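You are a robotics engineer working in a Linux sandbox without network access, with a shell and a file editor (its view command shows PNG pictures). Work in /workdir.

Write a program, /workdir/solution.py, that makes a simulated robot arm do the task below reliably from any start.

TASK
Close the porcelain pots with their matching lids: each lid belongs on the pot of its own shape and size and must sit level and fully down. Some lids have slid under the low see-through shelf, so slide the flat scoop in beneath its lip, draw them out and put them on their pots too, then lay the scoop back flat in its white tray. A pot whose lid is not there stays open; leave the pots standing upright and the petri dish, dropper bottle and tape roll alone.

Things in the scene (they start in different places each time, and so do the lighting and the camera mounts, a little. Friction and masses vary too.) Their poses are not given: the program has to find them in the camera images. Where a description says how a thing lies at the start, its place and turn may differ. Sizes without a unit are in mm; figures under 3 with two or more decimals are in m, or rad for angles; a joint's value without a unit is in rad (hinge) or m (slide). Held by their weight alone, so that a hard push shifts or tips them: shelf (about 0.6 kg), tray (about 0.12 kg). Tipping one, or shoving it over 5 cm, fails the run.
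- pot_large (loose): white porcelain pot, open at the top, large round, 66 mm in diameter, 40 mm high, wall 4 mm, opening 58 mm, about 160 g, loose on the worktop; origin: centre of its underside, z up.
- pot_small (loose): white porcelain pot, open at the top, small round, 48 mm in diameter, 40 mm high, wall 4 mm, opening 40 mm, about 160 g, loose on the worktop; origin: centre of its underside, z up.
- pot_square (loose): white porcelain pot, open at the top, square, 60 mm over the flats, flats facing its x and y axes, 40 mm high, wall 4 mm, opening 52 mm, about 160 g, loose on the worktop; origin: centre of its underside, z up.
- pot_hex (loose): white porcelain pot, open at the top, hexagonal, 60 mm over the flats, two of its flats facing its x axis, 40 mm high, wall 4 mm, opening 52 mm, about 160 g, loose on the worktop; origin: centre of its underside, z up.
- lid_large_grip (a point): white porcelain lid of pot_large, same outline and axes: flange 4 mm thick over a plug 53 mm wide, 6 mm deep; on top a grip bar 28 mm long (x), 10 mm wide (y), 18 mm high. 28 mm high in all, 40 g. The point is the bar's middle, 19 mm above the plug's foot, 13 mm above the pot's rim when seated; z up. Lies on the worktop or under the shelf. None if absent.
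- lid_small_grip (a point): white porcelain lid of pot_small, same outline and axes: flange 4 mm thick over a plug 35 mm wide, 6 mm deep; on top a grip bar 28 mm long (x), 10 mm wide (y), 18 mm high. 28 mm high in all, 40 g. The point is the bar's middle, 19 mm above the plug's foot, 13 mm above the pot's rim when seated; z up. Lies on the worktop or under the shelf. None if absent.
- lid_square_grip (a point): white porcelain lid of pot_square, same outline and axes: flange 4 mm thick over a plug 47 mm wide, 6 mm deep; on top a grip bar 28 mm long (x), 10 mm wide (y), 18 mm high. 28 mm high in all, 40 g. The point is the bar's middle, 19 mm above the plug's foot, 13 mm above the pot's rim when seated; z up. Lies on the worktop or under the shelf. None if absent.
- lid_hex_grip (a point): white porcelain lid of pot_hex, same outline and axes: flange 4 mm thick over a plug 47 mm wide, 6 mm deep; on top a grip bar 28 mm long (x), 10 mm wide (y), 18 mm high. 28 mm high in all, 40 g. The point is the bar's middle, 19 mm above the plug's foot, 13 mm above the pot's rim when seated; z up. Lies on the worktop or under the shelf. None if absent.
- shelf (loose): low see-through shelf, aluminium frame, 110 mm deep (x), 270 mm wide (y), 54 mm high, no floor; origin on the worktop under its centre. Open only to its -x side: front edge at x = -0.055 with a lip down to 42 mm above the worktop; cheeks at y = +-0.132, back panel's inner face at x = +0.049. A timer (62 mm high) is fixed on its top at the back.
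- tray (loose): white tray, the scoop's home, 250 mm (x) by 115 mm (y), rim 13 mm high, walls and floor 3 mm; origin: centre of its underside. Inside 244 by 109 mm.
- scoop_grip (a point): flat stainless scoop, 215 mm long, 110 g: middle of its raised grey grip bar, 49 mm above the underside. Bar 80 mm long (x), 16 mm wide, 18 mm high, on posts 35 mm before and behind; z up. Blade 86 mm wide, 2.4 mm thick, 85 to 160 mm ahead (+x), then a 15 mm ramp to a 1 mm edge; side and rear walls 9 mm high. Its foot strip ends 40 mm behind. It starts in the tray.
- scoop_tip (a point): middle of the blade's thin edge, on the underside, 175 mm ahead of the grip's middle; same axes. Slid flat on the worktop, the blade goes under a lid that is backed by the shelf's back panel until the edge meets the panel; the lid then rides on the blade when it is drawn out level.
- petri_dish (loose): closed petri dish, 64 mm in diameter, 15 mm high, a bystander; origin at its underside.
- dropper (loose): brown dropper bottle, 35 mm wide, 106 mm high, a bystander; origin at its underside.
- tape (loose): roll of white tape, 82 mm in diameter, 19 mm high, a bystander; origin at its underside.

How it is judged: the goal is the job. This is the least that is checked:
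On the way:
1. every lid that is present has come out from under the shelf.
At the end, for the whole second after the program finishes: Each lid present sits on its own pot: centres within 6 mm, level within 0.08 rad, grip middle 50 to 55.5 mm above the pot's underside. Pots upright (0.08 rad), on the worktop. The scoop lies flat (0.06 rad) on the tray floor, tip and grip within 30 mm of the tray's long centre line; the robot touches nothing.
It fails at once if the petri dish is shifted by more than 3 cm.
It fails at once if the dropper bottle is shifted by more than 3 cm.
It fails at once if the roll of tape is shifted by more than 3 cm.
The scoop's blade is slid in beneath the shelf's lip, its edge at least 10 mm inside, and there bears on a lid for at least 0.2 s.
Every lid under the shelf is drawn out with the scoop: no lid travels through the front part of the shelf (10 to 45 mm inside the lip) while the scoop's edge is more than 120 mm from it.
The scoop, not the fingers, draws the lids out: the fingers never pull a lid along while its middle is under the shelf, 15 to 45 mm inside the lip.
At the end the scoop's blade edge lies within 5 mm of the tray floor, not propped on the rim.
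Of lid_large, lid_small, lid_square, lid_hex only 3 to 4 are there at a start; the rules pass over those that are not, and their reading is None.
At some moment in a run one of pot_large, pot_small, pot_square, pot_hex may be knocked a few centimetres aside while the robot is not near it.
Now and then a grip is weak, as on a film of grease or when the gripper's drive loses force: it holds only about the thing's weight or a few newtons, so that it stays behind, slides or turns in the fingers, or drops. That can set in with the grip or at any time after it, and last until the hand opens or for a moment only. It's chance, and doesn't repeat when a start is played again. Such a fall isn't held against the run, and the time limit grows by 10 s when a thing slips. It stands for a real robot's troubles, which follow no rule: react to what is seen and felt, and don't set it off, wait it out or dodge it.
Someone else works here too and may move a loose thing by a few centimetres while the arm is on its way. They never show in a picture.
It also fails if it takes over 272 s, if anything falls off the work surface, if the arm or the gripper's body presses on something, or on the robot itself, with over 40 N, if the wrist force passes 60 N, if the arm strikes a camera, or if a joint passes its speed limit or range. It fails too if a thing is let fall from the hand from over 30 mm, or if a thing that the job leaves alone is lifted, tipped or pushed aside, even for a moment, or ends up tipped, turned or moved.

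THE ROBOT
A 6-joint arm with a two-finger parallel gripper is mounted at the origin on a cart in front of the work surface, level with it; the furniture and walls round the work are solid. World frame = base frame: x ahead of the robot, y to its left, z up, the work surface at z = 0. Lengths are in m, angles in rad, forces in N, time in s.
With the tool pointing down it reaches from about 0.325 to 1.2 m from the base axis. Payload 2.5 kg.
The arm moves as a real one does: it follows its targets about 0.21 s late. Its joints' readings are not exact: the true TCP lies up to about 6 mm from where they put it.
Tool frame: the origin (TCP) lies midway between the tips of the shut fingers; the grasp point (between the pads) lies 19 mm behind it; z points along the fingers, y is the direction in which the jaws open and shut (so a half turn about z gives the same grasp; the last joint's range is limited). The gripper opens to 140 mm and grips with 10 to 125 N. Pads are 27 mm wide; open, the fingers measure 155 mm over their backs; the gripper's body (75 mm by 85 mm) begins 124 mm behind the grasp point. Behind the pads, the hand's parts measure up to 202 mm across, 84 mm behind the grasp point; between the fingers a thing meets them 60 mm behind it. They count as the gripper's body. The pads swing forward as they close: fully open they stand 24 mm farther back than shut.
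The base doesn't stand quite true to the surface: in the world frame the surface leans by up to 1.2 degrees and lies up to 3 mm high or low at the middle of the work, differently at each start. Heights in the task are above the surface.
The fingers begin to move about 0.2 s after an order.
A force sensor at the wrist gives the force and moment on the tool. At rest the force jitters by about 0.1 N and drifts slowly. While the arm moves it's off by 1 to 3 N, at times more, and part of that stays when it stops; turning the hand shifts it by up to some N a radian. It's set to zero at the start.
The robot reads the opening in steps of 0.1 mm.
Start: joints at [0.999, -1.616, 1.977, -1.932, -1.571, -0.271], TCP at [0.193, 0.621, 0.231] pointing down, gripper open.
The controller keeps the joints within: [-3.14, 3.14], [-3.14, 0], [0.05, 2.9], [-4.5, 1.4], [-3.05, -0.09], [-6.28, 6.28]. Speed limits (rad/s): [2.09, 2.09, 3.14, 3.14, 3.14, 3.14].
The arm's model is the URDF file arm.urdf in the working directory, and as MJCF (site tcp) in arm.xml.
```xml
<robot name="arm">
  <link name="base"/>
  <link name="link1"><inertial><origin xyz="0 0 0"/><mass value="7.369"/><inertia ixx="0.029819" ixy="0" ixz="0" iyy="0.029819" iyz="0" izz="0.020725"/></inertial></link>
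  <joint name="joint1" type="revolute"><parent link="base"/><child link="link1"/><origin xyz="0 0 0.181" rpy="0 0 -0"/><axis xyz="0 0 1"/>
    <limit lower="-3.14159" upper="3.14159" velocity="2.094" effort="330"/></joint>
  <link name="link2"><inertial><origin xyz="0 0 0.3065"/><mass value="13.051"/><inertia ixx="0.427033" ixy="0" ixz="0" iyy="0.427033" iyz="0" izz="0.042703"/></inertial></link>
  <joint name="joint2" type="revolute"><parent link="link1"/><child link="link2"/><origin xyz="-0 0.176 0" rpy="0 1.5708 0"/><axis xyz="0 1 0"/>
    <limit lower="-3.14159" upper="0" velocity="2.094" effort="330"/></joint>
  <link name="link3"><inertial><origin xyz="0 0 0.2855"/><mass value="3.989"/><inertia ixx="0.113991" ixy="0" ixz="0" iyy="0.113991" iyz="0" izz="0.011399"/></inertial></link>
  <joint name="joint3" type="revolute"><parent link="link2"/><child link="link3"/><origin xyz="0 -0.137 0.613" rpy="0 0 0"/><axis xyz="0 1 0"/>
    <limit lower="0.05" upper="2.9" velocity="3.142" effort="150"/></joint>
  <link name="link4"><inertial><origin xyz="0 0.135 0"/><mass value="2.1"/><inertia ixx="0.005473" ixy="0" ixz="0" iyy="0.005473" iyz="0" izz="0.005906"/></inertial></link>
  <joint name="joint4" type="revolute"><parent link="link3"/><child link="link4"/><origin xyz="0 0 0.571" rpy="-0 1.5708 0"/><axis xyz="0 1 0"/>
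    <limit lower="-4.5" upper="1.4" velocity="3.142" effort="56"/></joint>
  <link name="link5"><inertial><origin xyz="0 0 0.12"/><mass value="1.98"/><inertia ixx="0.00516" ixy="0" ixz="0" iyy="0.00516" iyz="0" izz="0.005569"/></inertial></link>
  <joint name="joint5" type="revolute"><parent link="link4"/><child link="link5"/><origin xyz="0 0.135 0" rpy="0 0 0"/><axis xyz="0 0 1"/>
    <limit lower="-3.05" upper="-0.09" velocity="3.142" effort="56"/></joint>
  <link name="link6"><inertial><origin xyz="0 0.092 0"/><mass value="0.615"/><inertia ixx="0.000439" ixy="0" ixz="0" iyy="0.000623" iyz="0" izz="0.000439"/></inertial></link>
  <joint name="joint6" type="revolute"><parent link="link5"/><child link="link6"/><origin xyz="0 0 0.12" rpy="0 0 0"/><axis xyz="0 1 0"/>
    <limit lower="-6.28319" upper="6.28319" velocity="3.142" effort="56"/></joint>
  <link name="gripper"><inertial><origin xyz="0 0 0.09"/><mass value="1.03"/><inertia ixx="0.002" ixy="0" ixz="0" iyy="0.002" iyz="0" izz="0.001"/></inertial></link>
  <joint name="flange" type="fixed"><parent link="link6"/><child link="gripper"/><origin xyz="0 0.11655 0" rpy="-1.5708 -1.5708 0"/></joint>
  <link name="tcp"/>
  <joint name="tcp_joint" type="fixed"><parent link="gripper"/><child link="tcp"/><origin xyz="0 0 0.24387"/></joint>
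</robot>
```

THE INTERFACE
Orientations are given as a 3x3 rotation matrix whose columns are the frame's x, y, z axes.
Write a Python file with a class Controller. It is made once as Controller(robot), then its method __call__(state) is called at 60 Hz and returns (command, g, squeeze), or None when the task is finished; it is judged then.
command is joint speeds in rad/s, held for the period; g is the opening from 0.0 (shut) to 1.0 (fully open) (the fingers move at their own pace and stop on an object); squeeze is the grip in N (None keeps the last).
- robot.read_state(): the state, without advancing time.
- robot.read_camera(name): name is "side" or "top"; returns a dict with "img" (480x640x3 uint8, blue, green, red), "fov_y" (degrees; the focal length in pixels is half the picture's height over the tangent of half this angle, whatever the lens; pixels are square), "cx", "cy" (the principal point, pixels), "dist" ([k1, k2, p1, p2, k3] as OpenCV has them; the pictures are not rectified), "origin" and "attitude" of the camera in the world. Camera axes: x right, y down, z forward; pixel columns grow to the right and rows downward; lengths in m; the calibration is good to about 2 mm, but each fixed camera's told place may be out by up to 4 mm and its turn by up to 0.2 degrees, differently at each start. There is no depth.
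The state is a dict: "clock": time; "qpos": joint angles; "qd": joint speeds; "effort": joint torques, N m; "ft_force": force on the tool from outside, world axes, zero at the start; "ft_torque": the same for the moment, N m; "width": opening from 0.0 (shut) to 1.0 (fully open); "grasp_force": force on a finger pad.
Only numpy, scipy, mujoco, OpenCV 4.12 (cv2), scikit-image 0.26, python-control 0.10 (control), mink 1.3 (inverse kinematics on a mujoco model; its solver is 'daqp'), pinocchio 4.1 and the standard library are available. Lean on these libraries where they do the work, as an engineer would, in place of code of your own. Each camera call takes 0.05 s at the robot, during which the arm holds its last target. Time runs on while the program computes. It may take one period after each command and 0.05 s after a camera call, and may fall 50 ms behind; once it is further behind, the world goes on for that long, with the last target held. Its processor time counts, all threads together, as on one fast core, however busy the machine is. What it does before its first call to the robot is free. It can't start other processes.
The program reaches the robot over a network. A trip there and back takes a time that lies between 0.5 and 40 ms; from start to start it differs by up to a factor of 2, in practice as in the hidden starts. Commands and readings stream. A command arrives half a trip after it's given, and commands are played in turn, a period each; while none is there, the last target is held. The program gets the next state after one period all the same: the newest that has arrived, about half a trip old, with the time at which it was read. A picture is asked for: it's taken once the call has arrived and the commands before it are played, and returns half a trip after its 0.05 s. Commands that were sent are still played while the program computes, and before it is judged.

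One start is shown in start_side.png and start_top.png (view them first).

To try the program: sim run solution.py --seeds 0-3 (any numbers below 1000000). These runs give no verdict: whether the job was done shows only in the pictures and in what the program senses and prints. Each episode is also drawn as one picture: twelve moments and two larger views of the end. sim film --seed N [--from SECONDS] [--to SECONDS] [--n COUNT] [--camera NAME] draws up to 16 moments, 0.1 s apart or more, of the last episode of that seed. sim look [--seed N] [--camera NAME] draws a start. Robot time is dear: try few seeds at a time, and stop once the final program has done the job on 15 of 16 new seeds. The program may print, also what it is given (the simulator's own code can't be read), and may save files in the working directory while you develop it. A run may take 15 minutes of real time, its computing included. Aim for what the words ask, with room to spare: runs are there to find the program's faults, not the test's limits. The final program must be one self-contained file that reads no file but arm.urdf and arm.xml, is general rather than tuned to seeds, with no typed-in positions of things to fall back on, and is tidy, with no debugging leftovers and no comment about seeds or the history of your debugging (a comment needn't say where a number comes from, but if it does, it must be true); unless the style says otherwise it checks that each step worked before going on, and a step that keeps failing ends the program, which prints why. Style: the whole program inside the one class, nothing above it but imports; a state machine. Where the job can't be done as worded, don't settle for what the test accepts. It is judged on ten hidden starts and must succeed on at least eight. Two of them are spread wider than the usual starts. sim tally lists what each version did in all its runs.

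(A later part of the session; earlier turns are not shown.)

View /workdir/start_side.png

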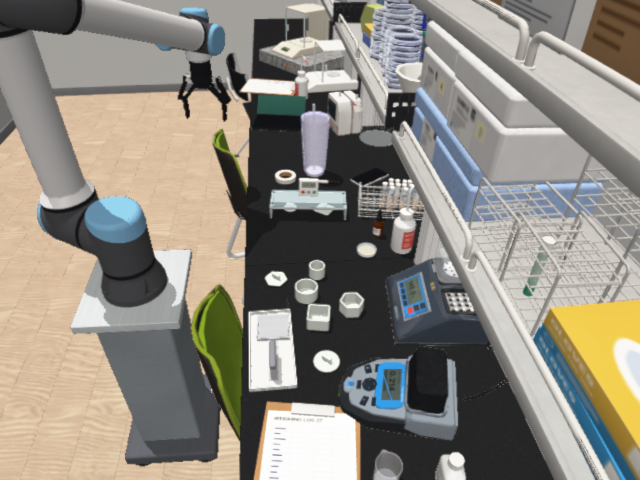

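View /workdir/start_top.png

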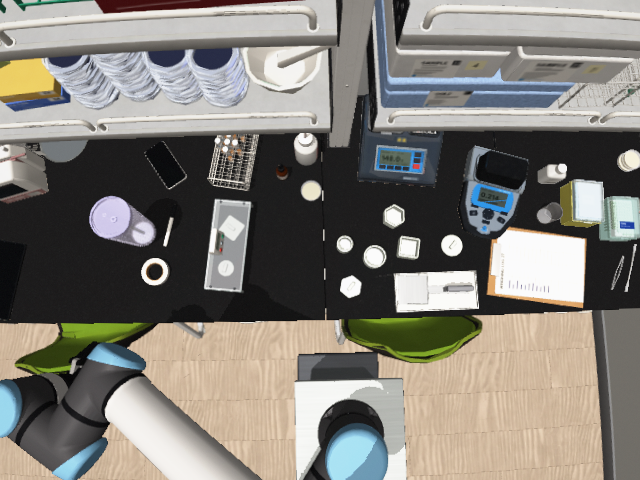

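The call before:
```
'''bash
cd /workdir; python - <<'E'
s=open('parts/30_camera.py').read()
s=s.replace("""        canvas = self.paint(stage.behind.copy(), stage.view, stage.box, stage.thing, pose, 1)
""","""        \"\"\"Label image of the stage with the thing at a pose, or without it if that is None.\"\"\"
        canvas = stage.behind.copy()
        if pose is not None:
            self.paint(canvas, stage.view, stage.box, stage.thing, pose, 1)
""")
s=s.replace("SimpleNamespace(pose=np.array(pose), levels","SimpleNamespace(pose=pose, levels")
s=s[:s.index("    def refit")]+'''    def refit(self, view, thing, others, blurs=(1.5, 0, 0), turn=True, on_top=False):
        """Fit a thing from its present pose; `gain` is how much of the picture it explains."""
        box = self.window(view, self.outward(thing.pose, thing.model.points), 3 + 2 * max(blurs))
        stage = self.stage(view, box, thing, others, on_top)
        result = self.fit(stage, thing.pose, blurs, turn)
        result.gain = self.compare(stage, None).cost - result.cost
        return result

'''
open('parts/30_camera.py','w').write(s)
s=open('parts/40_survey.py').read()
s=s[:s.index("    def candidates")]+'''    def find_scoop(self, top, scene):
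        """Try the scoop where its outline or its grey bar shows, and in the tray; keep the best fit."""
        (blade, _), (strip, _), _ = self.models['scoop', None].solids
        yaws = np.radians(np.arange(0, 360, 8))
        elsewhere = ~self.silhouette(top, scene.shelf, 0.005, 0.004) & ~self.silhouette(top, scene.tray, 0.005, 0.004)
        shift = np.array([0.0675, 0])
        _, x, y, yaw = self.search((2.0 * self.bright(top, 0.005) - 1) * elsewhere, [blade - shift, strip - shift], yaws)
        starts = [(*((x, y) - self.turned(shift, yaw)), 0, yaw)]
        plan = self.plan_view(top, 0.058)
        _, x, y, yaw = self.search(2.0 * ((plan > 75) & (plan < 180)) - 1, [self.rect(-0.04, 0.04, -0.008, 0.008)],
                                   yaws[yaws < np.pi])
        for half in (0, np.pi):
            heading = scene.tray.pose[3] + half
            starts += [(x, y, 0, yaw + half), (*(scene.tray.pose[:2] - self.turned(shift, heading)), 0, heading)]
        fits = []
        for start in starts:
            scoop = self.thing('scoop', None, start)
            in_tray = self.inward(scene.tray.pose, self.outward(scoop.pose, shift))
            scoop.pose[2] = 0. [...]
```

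View /workdir/dev/a.png

```text
0 sh 0.94 tr 0.93 scoop 1477 [-280.6 -150. ] 80.0 d[2.2 1.1 0.  3.3] drop [[0.75, 0.17]] res 0.5 [[-0.2, -0.2], [-0.5, 0.0]] t 2.2
     fl-la:0.96/240 fl-he:0.97/282 pe-:0.97/82 po-la:0.96/323 po-sq:0.95/423 po-he:0.95/218 po-sm:0.81/166 U sq:0.76/68 sm:0.57/999
1 sh 0.95 tr 0.95 scoop 1429 [-256.4 -164.9] 82.3 d[2.1 0.4 0.  2.5] drop [[0.78, 0.19]] res 3.3 [[-0.3, 0.0], [-0.1, -0.5]] t 2.1
     fl-sq:0.95/651 fl-sm:0.95/120 pe-:0.93/55 po-la:0.93/289 po-sq:0.90/426 po-he:0.92/281 po-sm:0.89/309 U la:0.84/40 he:0.75/41
2 sh 0.93 tr 0.91 scoop 939 [-201.  -125.6] 85.2 d[2.3 0.5 0.  3.5] drop [[0.77, 0.18]] res 2.4 [[0.0, 0.1], [-0.7, 0.0]] t 1.9
     fl-he:0.94/197 pe-:0.92/94 po-la:0.86/313 po-sq:0.84/343 po-he:0.85/246 po-sm:0.66/999 U la:0.71/17 sq:0.71/86
3 sh 0.90 tr 0.89 scoop 2104 [-62.5  -7.1] 6.6 d[ 0.1 -2.8  0.   1.3] drop [[0.77, 0.18]] res 1.6 [[-0.2, -0.1], [-0.6, -4.6]] t 1.9
     fl-sq:0.96/516 fl-sm:0.92/304 pe-:0.95/55 po-la:0.93/277 po-sq:0.95/567 po-he:0.90/224 po-sm:0.92/398 U la:0.71/19 he:0.68/64
4 sh 0.95 tr 0.95 scoop 1202 [-283.6  -76.4] 83.1 d[ 3.2 -0.1  0.   2.3] drop [[0.74, 0.17]] res 0.4 [[0.3, 0.0], [-0.6, -0.0]] t 2.1
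     pe-:0.92/123 po-la:0.95/390 po-sq:0.95/529 po-he:0.97/328 po-sm:0.93/446 U sq:0.81/82 he:0.70/47
5 sh 0.94 tr 0.93 scoop 1135 [-283.3 -158.1] 84.8 d[2.8 0.3 0.  2.3] drop [[0.77, 0.18]] res 0.8 [[-0.1, 0.3], [-0.0, 0.2]] t 2.1
     fl-sq:0.96/456 pe-:0.96/105 po-la:0.94/354 po-sq:0.93/684 po-he:0.95/686 po-sm:0.87/639 U he:0.74/55
6 sh 0.95 tr 0.94 scoop 1438 [-246.8 -167. ] 82.3 d[ 3.4 -0.3  0.   2.3] drop [[0.76, 0.17]] res 0.6 [[-1.3, 0.2], [-0.5, 0.3]] t 2.1
     fl-la:0.93/218 fl-sm:0.90/147 pe-:0.97/135 po-la:0.94/244 po-sq:0.95/641 po-he:0.94/210 po-sm:0.94/281 U sq:0.79/99 he:0.80/51
7 sh 0.92 tr 0.91 scoop 1699 [-56.2  -0.7] 1.8 d[-0.2 -3.2  0.   1.2] drop [[0.73, 0.2]] res 1.0 [[-0.6, 0.2], [0.1, 0.2]] t 1.9
     fl-he:0.86/287 fl-sm:0.96/142 pe-:0.92/49 po-la:0.93/379 po-sq:0.89/405 po-he:0.96/343 po-sm:0.94/282 U la:0.53/10 sq:0.59/61
8 sh 0.93 tr 0.95 scoop 1248 [-241.6 -161.9] 82.2 d[3.1 0.3 0.  2.7] drop [[0.76, 0.2]] res 6.0 [[-0.0, 0.3], [-0.3, -0.2]] t 1.9
     fl-la:0.96/200 pe-:0.98/78 po-la:0.96/293 po-sq:0.95/545 po-he:0.96/266 po-sm:0.95/144 U sq:0.70/67 sm:0.67/999
9 sh 0.93 tr 0.94 scoop 3286 [-198.6    1.1] 85.2 d[-4.5  6.9  0.   1.8] drop [[0.77, 0.19]] res 3.9 [[0.1, -0.3], [-0.2, -0.6]] t 1.9
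     fl-sq:0.95/339 fl-sm:0.89/255 pe-:0.94/82 po-la:0.88/216 po-sq:0.92/565 po-he:0.93/330 po-sm:0.80/540 U la:0.66/30
10 sh 0.95 tr 0.94 scoop 1168 [-244.3 -150. ] 79.8 d[1.8 0.  0.  2. ] drop [[0.74, 0.21]] res 0.9 [[-0.3, -0.4], [-0.3, 0.5]] t 2.1
     fl-la:0.97/131 fl-he:0.95/271 pe-:0.95/88 po-sq:0.93/482 po-la:0.93/246 po-he:0.91/204 po-sm:0.92/145 U sm:0.69/999
11 sh 0.94 tr 0.96 scoop 749 [-65.1   1.8] 3.9 d[-0.  -3.8  0.   0.2] drop [[0.77, 0.19]] res 1.3 [[-0.3, 0.7], [-0.5, 0.8]] t 2.0
     fl-he:0.93/206 fl-sm:0.85/96 pe-:0.83/72 po-la:0.87/257 po-sq:0.88/222 po-he:0.85/254 po-sm:0.90/246 U la:0.83/47
12 sh 0.95 tr 0.92 scoop 1687 [-227.3 -167. ] 84.3 d[ 3.1 -0.2  0.   2.3] drop [[0.76, 0.18]] res 0.7 [[-0.1, 1.1], [-0.3, -0.2]] t 2.1
     fl-la:0.95/172 fl-sm:0.90/303 pe-:0.98/137 po-la:0.93/233 po-he:0.93/241 po-sq:0.96/507 po-sm:0.86/661 U he:0.80/58 sq:0.77/96
13 sh 0.94 tr 0.93 scoop 1177 [-268.1 -180.5] 85.6 d[1.9 1.5 0.  3.5] drop [[0.74, 0.18]] res 2.2 [[-0.8, 0.1], [0.2, -0.1]] t 2.0
     fl-he:0.96/274 fl-sm:0.90/130 pe-:0.88/24 po-la:0.95/332 po-he:0.96/266 po-sq:0.95/367 po-sm:0.84/265 U sq:0.70/66 la:0.55/10
14 sh 0.94 tr 0.95 scoop 2992 [-190.4    8. ] 81.1 d[2.2 8.2 0.  4.2] drop [[0.74, 0.21]] res 3.5 [[-0.5, -0.1], [-0.2, -0.5]] t 2.0
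     fl-la:0.93/154 fl-sm:0.78/385 pe-:0.95/67 po-la:0.91/284 po-he:0.92/306 po-sq:0.91/332 po-sm:0.74/261 U he:0.82/48 sq:0.68/59
15 sh 0.95 tr 0.94 scoop 1339 [-246.8 -159.2] 82.5 d[3.7 0.1 0.  2.7] drop [[0.74, 0.21]] res 3.6 [[-1.4, -8.1], [-0.3, -0.5]] t 2.0
     fl-la:0.93/92 fl-sm:0.79/252 pe-:0.96/112 po-la:0.88/299 po-sq:0.93/629 po-he:0.95/384 po-sm:0.94/435 U he:0.64/51
16 sh 0.94 tr 0.94 scoop 2279 [-81.5   4. ] 2.3 d[ 1.  -3.2  0.   1.4] drop [[0.74, 0.19]] res 0.4 [[-0.4, 1.2], [-0.3, -0.2]] t 2.0
     fl-he:0.94/144 fl-sm:0.88/413 pe-:0.93/53 po-la:0.94/283 po-sq:0.94/653 po-he:0.93/704 po-sm:0.76/188 U la:0.76/18 sq:0.84/71
17 sh 0.95 tr 0.93 scoop 2597 [-67.   -4.5] 7.0 d[ 0.9 -4.   0.   0.1] drop [[0.77, 0.23]] res 5.1 [[0.1, 0.3], [-0.1, -0.2]] t 2.0
     fl-la:0.93/189 fl-sm:0.90/141 pe-:0.90/64 po-la:0.94/318 po-sq:0.92/452 po-he:0.94/232 po-sm:0.89/247 U sq:0.80/89 he:0.72/38
18 sh 0.94 tr 0.95 scoop 2046 [-67.1  -8.7] 1.6 d[-1.8 -3.4  0.   1.4] drop [[0.76, 0.22]] res 0.5 [[-0.1, -0.1], [0.0, 0.2]] t 1.9
     fl-sq:0.96/273 pe-:0.97/76 po-la:0.95/292 po-sq:0.94/522 po-he:0.92/231 po-sm:0.95/182 U la:0.75/26 sm:0.61/999
19 sh 0.95 tr 0.93 scoop 1423 [-255.  -160.7] 81.1 d[1.8 0.1 0.  2.2] drop [[0.76, 0.18]] res 2.1 [[-0.2, 0.0], [0.0, -0.4]] t 1.9
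     fl-sq:0.96/641 pe-:0.97/87 po-la:0.94/269 po-sq:0.91/494 po-he:0.93/224 po-sm:0.86/219 U la:0.61/22 sm:0.56/999
20 sh 0.94 tr 0.94 scoop 1094 [-227.1 -132.5] 79.4 d[1.7 1.2 0.  2.5] drop [[0.76, 0.17]] res 1.2 [[-0.1, -0.1], [-0.4, -3.3]] t 2.0
     fl-la:0.89/184 fl-he:0.88/217 pe-:0.92/70 po-la:0.87/283 po-sq:0.86/396 po-he:0.80/293 po-sm:0.83/221 U sq:0.78/87 sm:0.62/999
21 sh 0.94 tr 0.93 scoop 1554 [-237.7 -171. ] 84.8 d[1.6 0.5 0.  2.4] drop [[0.74, 0.22]] res 2.3 [[-0.3, 0.0], [-0.4, -1.4]] t 2.0
     fl-la:0.93/211 fl-he:0.95/212 pe-:0.96/97 po-la:0.87/293 po-he:0.86/282 po-sq:0.83/599 po-sm:0.76/211 U sq:0.74/69
22 sh 0.94 tr 0.94 scoop 2075 [-84.4  -3.7] -1.3 d[-1.  -3.4  0.   1.5] drop [[0.73, 0.2]] res 2.0 [[0.0, 3.0], [-0.4, 0.0]] t 1.7
     fl-sm:0.87/115 pe-:0.94/69 po-la:0.96/233 po-sq:0.93/493 po-he:0.96/239 po-sm:0.92/481 U la:0.78/26 sq:0.71/28
23 sh 0.96 tr 0.94 scoop 1283 [-298.5 -165.5] 83.5 d[ 1.7 -0.6  0.   2.5] drop [[0.77, 0.2]] res 1.1 [[-0.2, 0.4], [-0.2, 0.7]] t 1.8
     fl-sq:0.95/383 fl-sm:0.87/276 pe-:0.96/75 po-la:0.90/324 po-sq:0.90/346 po-he:0.91/232 po-sm:0.83/182 U he:0.71/38
24 sh 0.91 tr 0.93 scoop 1112 [-250.1 -168.8] 83.3 d[ 3.5 -1.1  0.   2. ] drop [[0.74, 0.2]] res 4.8 [[0.0, -0.1], [0.0, -4.3]] t 2.0
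     fl-la:0.93/226 fl-he:0.95/270 pe-:0.89/66 po-he:0.76/543 po-sq:0.92/449 po-he:0.93/306 po-sm:0.86/687 U sq:0.80/88
25 sh 0.93 tr 0.92 scoop 824 [-211.8 -140.4] 79.5 d[1.4 1.9 0.  3.9] drop [[0.76, 0.2]] res 0.7 [[-0.7, 3.2], [-0.2, 0.4]] t 2.1
     fl-la:0.90/179 fl-sm:0.72/28 pe-:0.88/36 po-la:0.91/235 po-sq:0.88/315 po-he:0.85/152 po-sm:0.84/252 U sq:0.73/68
26 sh 0.93 tr 0.94 scoop 1340 [-221.2 -127.6] 83.9 d[ 2.1 -0.4  0.   2. ] drop [[0.74, 0.21]] res 4.9 [[-0.6, 0.1], [-0.6, -0.1]] t 2.1
     fl-la:0.97/129 fl-he:0.97/257 pe-:0.89/125 po-la:0.93/278 po-sq:0.94/517 po-he:0.96/650 po-sm:0.94/146 U sq:0.84/105 sm:0.62/999
27 sh 0.95 tr 0.93 scoop 1511 [-332.4  -48.2] 84.1 d[1.4 0.2 0.  2.2] drop [[0.77, 0.18]] res 0.6 [[-1.0, 0.1], [-0.0, -0.3]] t 1.8
     fl-la:0.92/127 pe-:0.97/73 po-la:0.90/248 po-sq:0.91/649 po-he:0.92/262 po-sm:0.89/999 U he:0.78/33 sm:0.64/999
28 sh 0.95 tr 0.90 scoop 1485 [-254.6 -150.9] 78.6 d[2.3 0.6 0.  2.9] drop [[0.78, 0.23]] res 1.9 [[-0.1, 0.3], [-0.1, -0.2]] t 1.9
     fl-la:0.91/247 pe-:0.93/49 po-la:0.91/313 po-sq:0.91/669 po-he:0.91/258 po-sm:0.91/229 U he:0.69/42 sm:0.70/999
29 sh 0.96 tr 0.93 scoop 2458 [-82.9  -6.3] 4.6 d[ 0.3 -2.8  0.   1.9] drop [[0.73, 0.19]] res 2.0 [[-0.3, 2.6], [-0.2, -0.4]] t 1.9
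     fl-he:0.96/226 fl-sq:0.95/472 pe-:0.93/106 po-la:0.91/231 po-sq:0.93/498 po-he:0.95/231 po-sm:0.93/525 U sm:0.66/999
30 sh 0.95 tr 0.95 scoop 1474 [-221.5 -152.6] 85.2 d[2.4 0.9 0.  3.1] drop [[0.74, 0.21]] res 4.5 [[-0.3, 2.4], [-0.3, -0.4]] t 2.0
     fl-he:0.93/228 fl-sm:0.89/110 pe-:0.95/100 po-sq:0.82/537 po-la:0.84/269 po-he:0.81/314 po-sm:0.87/217 U la:0.79/34 sq:0.76/79
31 sh 0.95 tr 0.94 scoop 1484 [-275.4 -144.5] 83.5 d[2.1 0.8 0.  2.4] drop [[0.76, 0.24]] res 10.0 [[0.2, 7.2], [-0.2, -0.2]] t 2.0
     fl-la:0.84/6 fl-sq:0.96/374 fl-he:0.96/100 po-la:0.90/244 po-he:0.87/322 po-la:0.70/43 po-sm:0.82/999 U sm:0.53/999
32 sh 0.94 tr 0.93 scoop 1163 [-245.2 -156.4] 79.5 d[ 3.9 -1.   0.   1.6] drop [[0.74, 0.24]] res 1.3 [[-0.3, -0.3], [-0.3, 0.0]] t 2.0
     fl-sq:0.95/451 fl-he:0.97/315 pe-:0.97/84 po-la:0.95/322 po-he:0.94/210 po-sq:0.94/355 po-sm:0.95/540 U sm:0.68/999
33 sh 0.95 tr 0.93 scoop 2306 [-83.3  -3. ] 1.9 d[ 0.3 -3.5  0.   1.1] drop [[0.73, 0.21]] res 1.8 [[-0.2, -3.4], [-0.6, -0.3]] t 1.9
     fl-la:0.89/202 fl-sm:0.88/100 pe-:0.95/161 po-la:0.89/261 po-sq:0.89/490 po-he:0.89/281 po-sm:0.89/161 U he:0.71/51
34 sh 0.94 tr 0.92 scoop 1279 [-276.9 -145.8] 78.6 d[ 1.9 -0.1  0.   2.4] drop [[0.74, 0.22]] res 2.5 [[-0.4, 0.2], [-0.1, -2.0]] t 2.0
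     fl-la:0.96/39 fl-sm:0.84/371 pe-:0.95/75 po-la:0.92/305 po-sq:0.93/535 po-he:0.85/194 po-sm:0.82/539 U sq:0.81/75 he:0.68/33
35 sh 0.92 tr 0.92 scoop 1237 [-236.7 -152.2] 79.0 d[3.  0.3 0.  2.4] drop [[0.76, 0.23]] res 3.0 [[-0.3, -0.1], [-0.4, -0.5]] t 2.2
     fl-la:0.94/243 pe-:0.97/91 po-la:0.94/245 po-he:0.94/218 po-sq:0.95/462 po-sm:0.89/183 U he:0.74/40 sm:0.54/999
36 sh 0.94 tr 0.91 scoop 909 [-218.5 -120. ] 78.9 d[ 1.9 -0.2  0.   2.2] drop [[0.76, 0.17]] res 1.4 [[-0.3, 0.1], [-0.3, -0.1]] t 2.0
     fl-sq:0.91/492 fl-he:0.94/187 pe-:0.96/97 po-la:0.96/257 po-sq:0.93/550 po-he:0.96/701 po-sm:0.78/247 U la:0.75/19 sm:0.78/999
37 sh 0.94 tr 0.95 scoop 1581 [-82.9  -7.1] 0.2 d[-1.  -3.2  0.   0.3] drop [[0.78, 0.23]] res 4.5 [[0.0, 3.8], [-0.2, -0.3]] t 1.9
     fl-he:0.97/335 fl-sm:0.92/129 pe-:0.96/128 po-la:0.95/227 po-sq:0.90/490 po-he:0.93/267 po-sm:0.87/594 U sq:0.79/112 la:0.69/19
38 sh 0.92 tr 0.95 scoop 1887 [-80.1  -2.7] 4.0 d[ 0.6 -2.6  0.   0.8] drop [[0.74, 0.21]] res 10.3 [[-0.5, 3.3], [-0.2, 0.3]] t 1.8
     fl-sm:0.91/157 pe-:0.95/125 po-la:0.92/208 po-sq:0.93/538 po-he:0.92/244 po-sm:0.94/334 U sq:0.80/102 he:0.70/41
39 sh 0.94 tr 0.90 scoop 1337 [-63.3  -1.8] 6.0 d[ 0.4 -2.6  0.   1.2] drop [[0.75, 0.21]] res 1.2 [[-0.4, 0.0], [-0.3, 0.8]] t 2.0
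     fl-sq:0.94/331 fl-sm:0.93/246 pe-:0.97/136 po-la:0.96/256 po-he:0.96/189 po-sq:0.95/432 po-sm:0.95/245 U la:0.84/50 he:0.80/62
40 sh 0.88 tr 0.95 scoop 1576 [-273.6 -163.3] 82.5 d[2.6 0.6 0.  2.7] drop [[0.74, 0.18]] res 2.4 [[-0.2, 0.1], [-0.1, 0.1]] t 2.0
     fl-la:0.94/202 fl-sq:0.95/272 pe-:0.91/46 po-la:0.95/294 po-sq:0.93/417 po-he:0.93/261 po-sm:0.91/199 U he:0.68/85
41 sh 0.95 tr 0.96 scoop 1682 [-247.2 -154.1] 81.1 d[1.8 0.2 0.  3. ] drop [] res 1.7 [[-2.0, -0.3], [-0.0, -0.0]] t 2.2
     fl-sq:0.96/367 fl-sm:0.84/206 pe-:0.94/62 po-la:0.95/302 po-sq:0.90/541 po-he:0.95/234 po-sm:0.88/268 U he:0.72/30 la:0.63/7
42 sh 0.94 tr 0.92 scoop 1312 [-285.7 -154.6] 79.2 d[1.3 0.6 0.  2.3] drop [[0.78, 0.21]] res 1.8 [[0.0, 0.3], [-0.1, -0.1]] t 2.0
     fl-sq:0.94/597 fl-he:0.95/343 pe-:0.96/61 po-la:0.91/309 po-sq:0.91/537 po-he:0.92/251 po-sm:0.83/535 U la:0.71/5 sm:0.64/999
43 sh 0.95 tr 0.95 scoop 3080 [-179.    -7.1] -89.6 d[0.7 4.3 0.  1.2] drop [[0.77, 0.21]] res 2.3 [[-2.5, -0.1], [-0.4, -0.4]] t 1.9
     fl-la:0.95/228 fl-he:0.96/244 pe-:0.95/78 po-la:0.94/376 po-sq:0.94/364 po-he:0.94/285 po-sm:0.81/999 U sq:0.73/81
44 sh 0.96 tr 0.95 scoop 1582 [-80.4  -0.6] 4.8 d[-0.1 -2.7  0.   0.8] drop [[0.74, 0.21]] res 4.3 [[-0.1, -4.6], [0.0, -0.5]] t 1.9
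     fl-la:0.90/181 fl-sm:0.92/118 pe-:0.91/84 po-la:0.85/201 po-sq:0.84/387 po-he:0.81/266 po-sm:0.86/263 U he:0.66/42 sq:0.63/70
45 sh 0.93 tr 0.95 scoop 3039 [-188.3   -8. ] 88.2 d[0.2 4.1 0.  1.2] drop [[0.73, 0.23]] res 0.8 [[-0.1, 0.5], [-0.5, 0.1]] t 2.1
     fl-la:0.86/90 fl-he:0.90/282 pe-:0.96/115 po-la:0.86/238 po-sq:0.84/271 po-he:0.88/256 po-sm:0.93/197 U sq:0.64/15 sm:0.74/999
46 sh 0.94 tr 0.95 scoop 1164 [-237.8 -147.3] 79.6 d[2.5 0.  0.  2.9] drop [[0.73, 0.18]] res 2.6 [[-0.5, 0.5], [0.2, 0.2]] t 2.0
     fl-la:0.93/55 fl-sq:0.88/457 pe-:0.94/34 po-la:0.91/334 po-sq:0.92/584 po-he:0.93/273 po-sm:0.91/479 U la:0.57/0 sm:0.75/193
47 sh 0.96 tr 0.96 scoop 1310 [-252.1 -127.2] 78.9 d[ 1.7 -0.2  0.   2.1] drop [[0.74, 0.21]] res 7.0 [[-0.3, 1.1], [-0.2, -0.0]] t 2.0
     fl-sm:0.93/160 pe-:0.88/49 po-la:0.96/329 po-sq:0.96/683 po-he:0.93/259 po-sm:0.96/235 U la:0.77/22 he:0.84/46
48 sh 0.93 tr 0.94 scoop 1478 [-242.  -157.7] 81.5 d[ 1.9 -0.   0.   2.5] drop [[0.77, 0.23]] res 0.7 [[-0.2, 0.1], [-0.3, 0.1]] t 1.9
     fl-la:0.92/212 fl-he:0.96/249 pe-:0.87/136 po-sq:0.88/563 po-la:0.89/243 po-he:0.88/264 po-sm:0.83/999 U sq:0.67/11 sm:0.71/999
49 sh 0.94 tr 0.94 scoop 1420 [-227.4 -131.9] 78.5 d[1.3 0.8 0.  2.9] drop [[0.78, 0.2]] res 0.4 [[-1.1, -0.1], [-0.2, 0.7]] t 2.0
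     fl-he:0.94/232 fl-sq:0.94/263 pe-:0.97/51 po-la:0.94/248 po-he:0.92/227 po-sq:0.90/359 po-sm:0.90/639 U la:0.76/21
50 sh 0.93 tr 0.96 scoop 1369 [-277.6 -161.2] 81.5 d[ 1.9 -0.5  0.   2.7] drop [[0.74, 0.21]] res 0.6 [[-0.3, -0.3], [-0.3, 0.5]] t 1.9
     fl-la:0.95/250 pe-:0.94/63 po-la:0.88/243 po-sq:0.88/339 po-he:0.88/257 po-sm:0.84/144 U he:0.72/38 sm:0.58/999
51 sh 0.93 tr 0.94 scoop 1376 [-265.8 -147.2] 78.8 d[ 3.6 -0.   0.   2.2] drop [[0.77, 0.18]] res 0.8 [[-0.3, 0.6], [-0.2, -0.2]] t 2.0
     fl-la:0.97/104 fl-he:0.96/248 pe-:0.96/125 po-la:0.93/335 po-sq:0.94/473 po-he:0.94/243 po-sm:0.90/165 U sm:0.60/999
52 sh 0.96 tr 0.94 scoop 1165 [-269.  -174.5] 84.9 d[ 1.3 -0.3  0.   2.3] drop [[0.74, 0.21]] res 3.3 [[-0.3, 0.2], [-0.4, -0.4]] t 1.9
     fl-la:0.95/216 fl-he:0.95/179 pe-:0.97/84 po-he:0.94/282 po-la:0.93/261 po-sq:0.91/239 po-sm:0.91/153 U sq:0.83/96 sm:0.67/999
53 sh 0.94 tr 0.90 scoop 1715 [-216.1 -158.6] 81.5 d[1.5 1.6 0.  3.6] drop [[0.78, 0.23]] res 0.7 [[-1.6, 0.3], [0.1, -0.5]] t 2.0
     fl-sq:0.90/539 fl-sm:0.82/150 pe-:0.86/14 po-la:0.92/262 po-sq:0.93/702 po-he:0.91/254 po-sm:0.88/999 U la:0.75/15 he:0.79/38
54 sh 0.93 tr 0.95 scoop 1364 [-335.2 -152.6] 83.9 d[2.4 0.4 0.  2.5] drop [[0.74, 0.23]] res 4.6 [[-0.2, -0.0], [-0.3, -0.2]] t 1.9
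     fl-la:0.96/151 fl-sm:0.91/293 pe-:0.95/58 po-la:0.95/331 po-sq:0.95/472 po-he:0.95/658 po-sm:0.94/794 U sq:0.78/88
55 sh 0.94 tr 0.93 scoop 1445 [-276.4 -144.6] 78.5 d[2.3 0.5 0.  3. ] drop [[0.74, 0.2]] res 0.9 [[-0.2, -0.7], [-0.5, -0.2]] t 1.9
     fl-la:0.93/114 fl-sm:0.91/258 pe-:0.90/31 po-la:0.81/249 po-he:0.92/702 po-sq:0.89/608 po-sm:0.86/540 U sq:0.72/43
56 sh 0.96 tr 0.93 scoop 688 [-56.9   3.5] 1.8 d[ 1.  -3.4  0.  -0.3] drop [[0.78, 0.19]] res 3.8 [[-0.4, -2.9], [-0.6, -0.9]] t 1.9
     fl-sq:0.92/236 fl-he:0.93/109 fl-sm:0.91/116 pe-:0.95/91 po-la:0.84/305 po-he:0.84/292 po-sq:0.88/262 po-sm:0.89/243 U 
57 sh 0.93 tr 0.94 scoop 2487 [-80.7  -7.4] 0.5 d[-0.7 -5.   0.   1.2] drop [[0.74, 0.21]] res 0.5 [[-0.3, -1.6], [-0.3, -0.0]] t 1.7
     fl-sm:0.81/128 pe-:0.97/145 po-sq:0.94/512 po-la:0.95/305 po-he:0.96/276 po-sm:0.93/154 U la:0.83/47 he:0.73/52
58 sh 0.92 tr 0.95 scoop 1239 [-317.8 -103.6] 84.9 d[2.9 1.3 0.  3.1] drop [[0.78, 0.22]] res 4.2 [[-0.3, -0.1], [-0.0, -1.7]] t 2.0
     fl-he:0.93/146 fl-sm:0.87/341 pe-:0.98/128 po-la:0.90/226 po-he:0.87/225 po-sq:0.83/386 po-sm:0.74/999 U la:0.67/21 sq:0.72/73
59 sh 0.94 tr 0.92 scoop 2924 [-87.3   1.9] 6.2 d[ 1.  -3.2  0.   0.4] drop [[0.74, 0.22]] res 1.0 [[-0.3, 0.4], [-0.4, -0.5]] t 1.7
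     fl-he:0.92/283 pe-:0.97/137 po-la:0.96/347 po-sq:0.94/593 po-he:0.96/213 po-sm:0.93/410 U la:0.80/41 sm:0.54/999
60 sh 0.92 tr 0.95 scoop 1546 [-295.7 -127.5] 78.0 d[ 0.3 -1.2  0.   1.8] drop [[0.74, 0.18]] res 0.5 [[-1.3, 0.2], [0.3, 0.1]] t 2.1
     fl-la:0.96/121 fl-sm:0.80/320 pe-:0.97/120 po-sq:0.85/366 po-la:0.87/282 po-he:0.89/287 po-sm:0.88/231 U sq:0.83/110
61 sh 0.95 tr 0.95 scoop 1355 [-75.1  -0.1] 3.0 d[-0.2 -2.4  0.   0.3] drop [[0.77, 0.22]] res 1.9 [[-0.2, 0.4], [-0.0, -1.2]] t 2.0
     fl-la:0.95/100 fl-he:0.96/219 pe-:0.98/95 po-la:0.95/253 po-he:0.94/276 po-sq:0.93/526 po-sm:0.95/173 U sq:0.81/85 sm:0.55/999
62 sh 0.92 tr 0.93 scoop 1448 [-287.3 -106.1] 77.8 d[ 2.4 -0.8  0.   1.7] drop [[0.73, 0.18]] res 1.9 [[-0.6, -0.4], [-0.1, 0.0]] t 2.0
     fl-la:0.95/184 pe-:0.92/131 po-la:0.96/326 po-sq:0.89/298 po-he:0.94/217 po-sm:0.84/182 U sq:0.67/86 he:0.59/52
63 sh 0.95 tr 0.92 scoop 1158 [-213.4 -114.5] 83.9 d[2.2 0.6 0.  3.1] drop [[0.74, 0.18]] res 1.8 [[-0.1, 0.5], [-0.2, -0.7]] t 2.0
     fl-sq:0.94/476 pe-:0.97/113 po-la:0.91/270 po-he:0.86/228 po-sq:0.89/444 po-sm:0.88/152 U he:0.82/49 la:0.77/21
64 sh 0.94 tr 0.95 scoop 1174 [-301.1 -147.6] 80.3 d[ 2.  -0.   0.   1.9] drop [[0.76, 0.23]] res 3.4 [[-0.1, 0.3], [0.1, -2.9]] t 2.1
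     fl-sm:0.70/459 pe-:0.97/141 po-la:0.96/302 po-sq:0.94/479 po-he:0.97/291 po-sm:0.87/483 U sq:0.84/127 he:0.77/65
65 sh 0.93 tr 0.94 scoop 1597 [-290.2 -171.2] 85.6 d[1.9 0.7 0.  2.5] drop [[0.77, 0.19]] res 2.0 [[0.3, -0.0], [-0.3, -0.2]] t 2.1
     fl-sq:0.95/387 fl-sm:0.84/265 pe-:0.97/91 po-la:0.76/288 po-sq:0.78/382 po-he:0.75/251 po-sm:0.84/216 U la:0.63/23
66 sh 0.94 tr 0.89 scoop 1492 [-64.    0.2] 6.2 d[-0.5 -2.8  0.   1.8] drop [[0.74, 0.21]] res 1.4 [[-0.4, -0.0], [-0.2, 0.3]] t 2.1
     fl-he:0.87/370 fl-sm:0.94/135 pe-:0.93/66 po-la:0.87/272 po-sq:0.95/547 po-he:0.94/241 po-sm:0.89/227 U he:0.67/0
67 sh 0.95 tr 0.95 scoop 1562 [-296.1 -155.9] 82.2 d[2.  0.2 0.  3.1] drop [[0.77, 0.18]] res 3.3 [[-0.8, 0.1], [-0.1, -0.3]] t 2.0
     fl-he:0.92/360 pe-:0.97/84 po-la:0.90/368 po-sq:0.87/367 po-he:0.85/256 po-sm:0.77/238 U la:0.68/10 sm:0.62/999
68 sh 0.94 tr 0.95 scoop 1333 [-249.2 -130.5] 82.5 d[1.  1.3 0.  3.6] drop [[0.78, 0.21]] res 1.1 [[-1.5, 0.3], [0.2, -0.1]] t 2.1
     fl-he:0.93/256 pe-:0.88/42 po-la:0.82/299 po-he:0.81/290 po-sq:0.82/330 po-sm:0.89/288 U la:0.78/31 sq:0.71/41
69 sh 0.94 tr 0.95 scoop 1369 [-314.3 -143.8] 82.0 d[2.5 0.5 0.  2.9] drop [[0.74, 0.19]] res 1.0 [[-0.3, -2.7], [0.0, -0.0]] t 2.2
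     fl-la:0.97/105 fl-sm:0.88/250 pe-:0.97/55 po-la:0.94/282 po-sq:0.94/477 po-he:0.94/254 po-sm:0.92/181 U he:0.60/8
70 sh 0.94 tr 0.95 scoop 1022 [-253.1 -154.6] 87.0 d[ 0.3 -0.   0.   1.3] drop [[0.74, 0.22]] res 1.2 [[-1.2, 0.4], [-0.0, 0.0]] t 2.1
     fl-he:0.92/201 fl-sm:0.86/83 pe-:0.97/100 po-la:0.91/217 po-sq:0.89/182 po-he:0.88/152 po-sm:0.90/128 U la:0.85/49 sq:0.78/103
71 sh 0.94 tr 0.90 scoop 1315 [-226.9 -169.6] 83.8 d[2.1 0.8 0.  3.5] drop [[0.74, 0.21]] res 1.4 [[-0.0, -0.1], [0.2, 0.3]] t 2.1
     fl-sq:0.90/409 pe-:0.93/89 po-la:0.94/235 po-sq:0.92/486 po-he:0.86/219 po-sm:0.90/565 U la:0.81/29 sm:0.63/999
```

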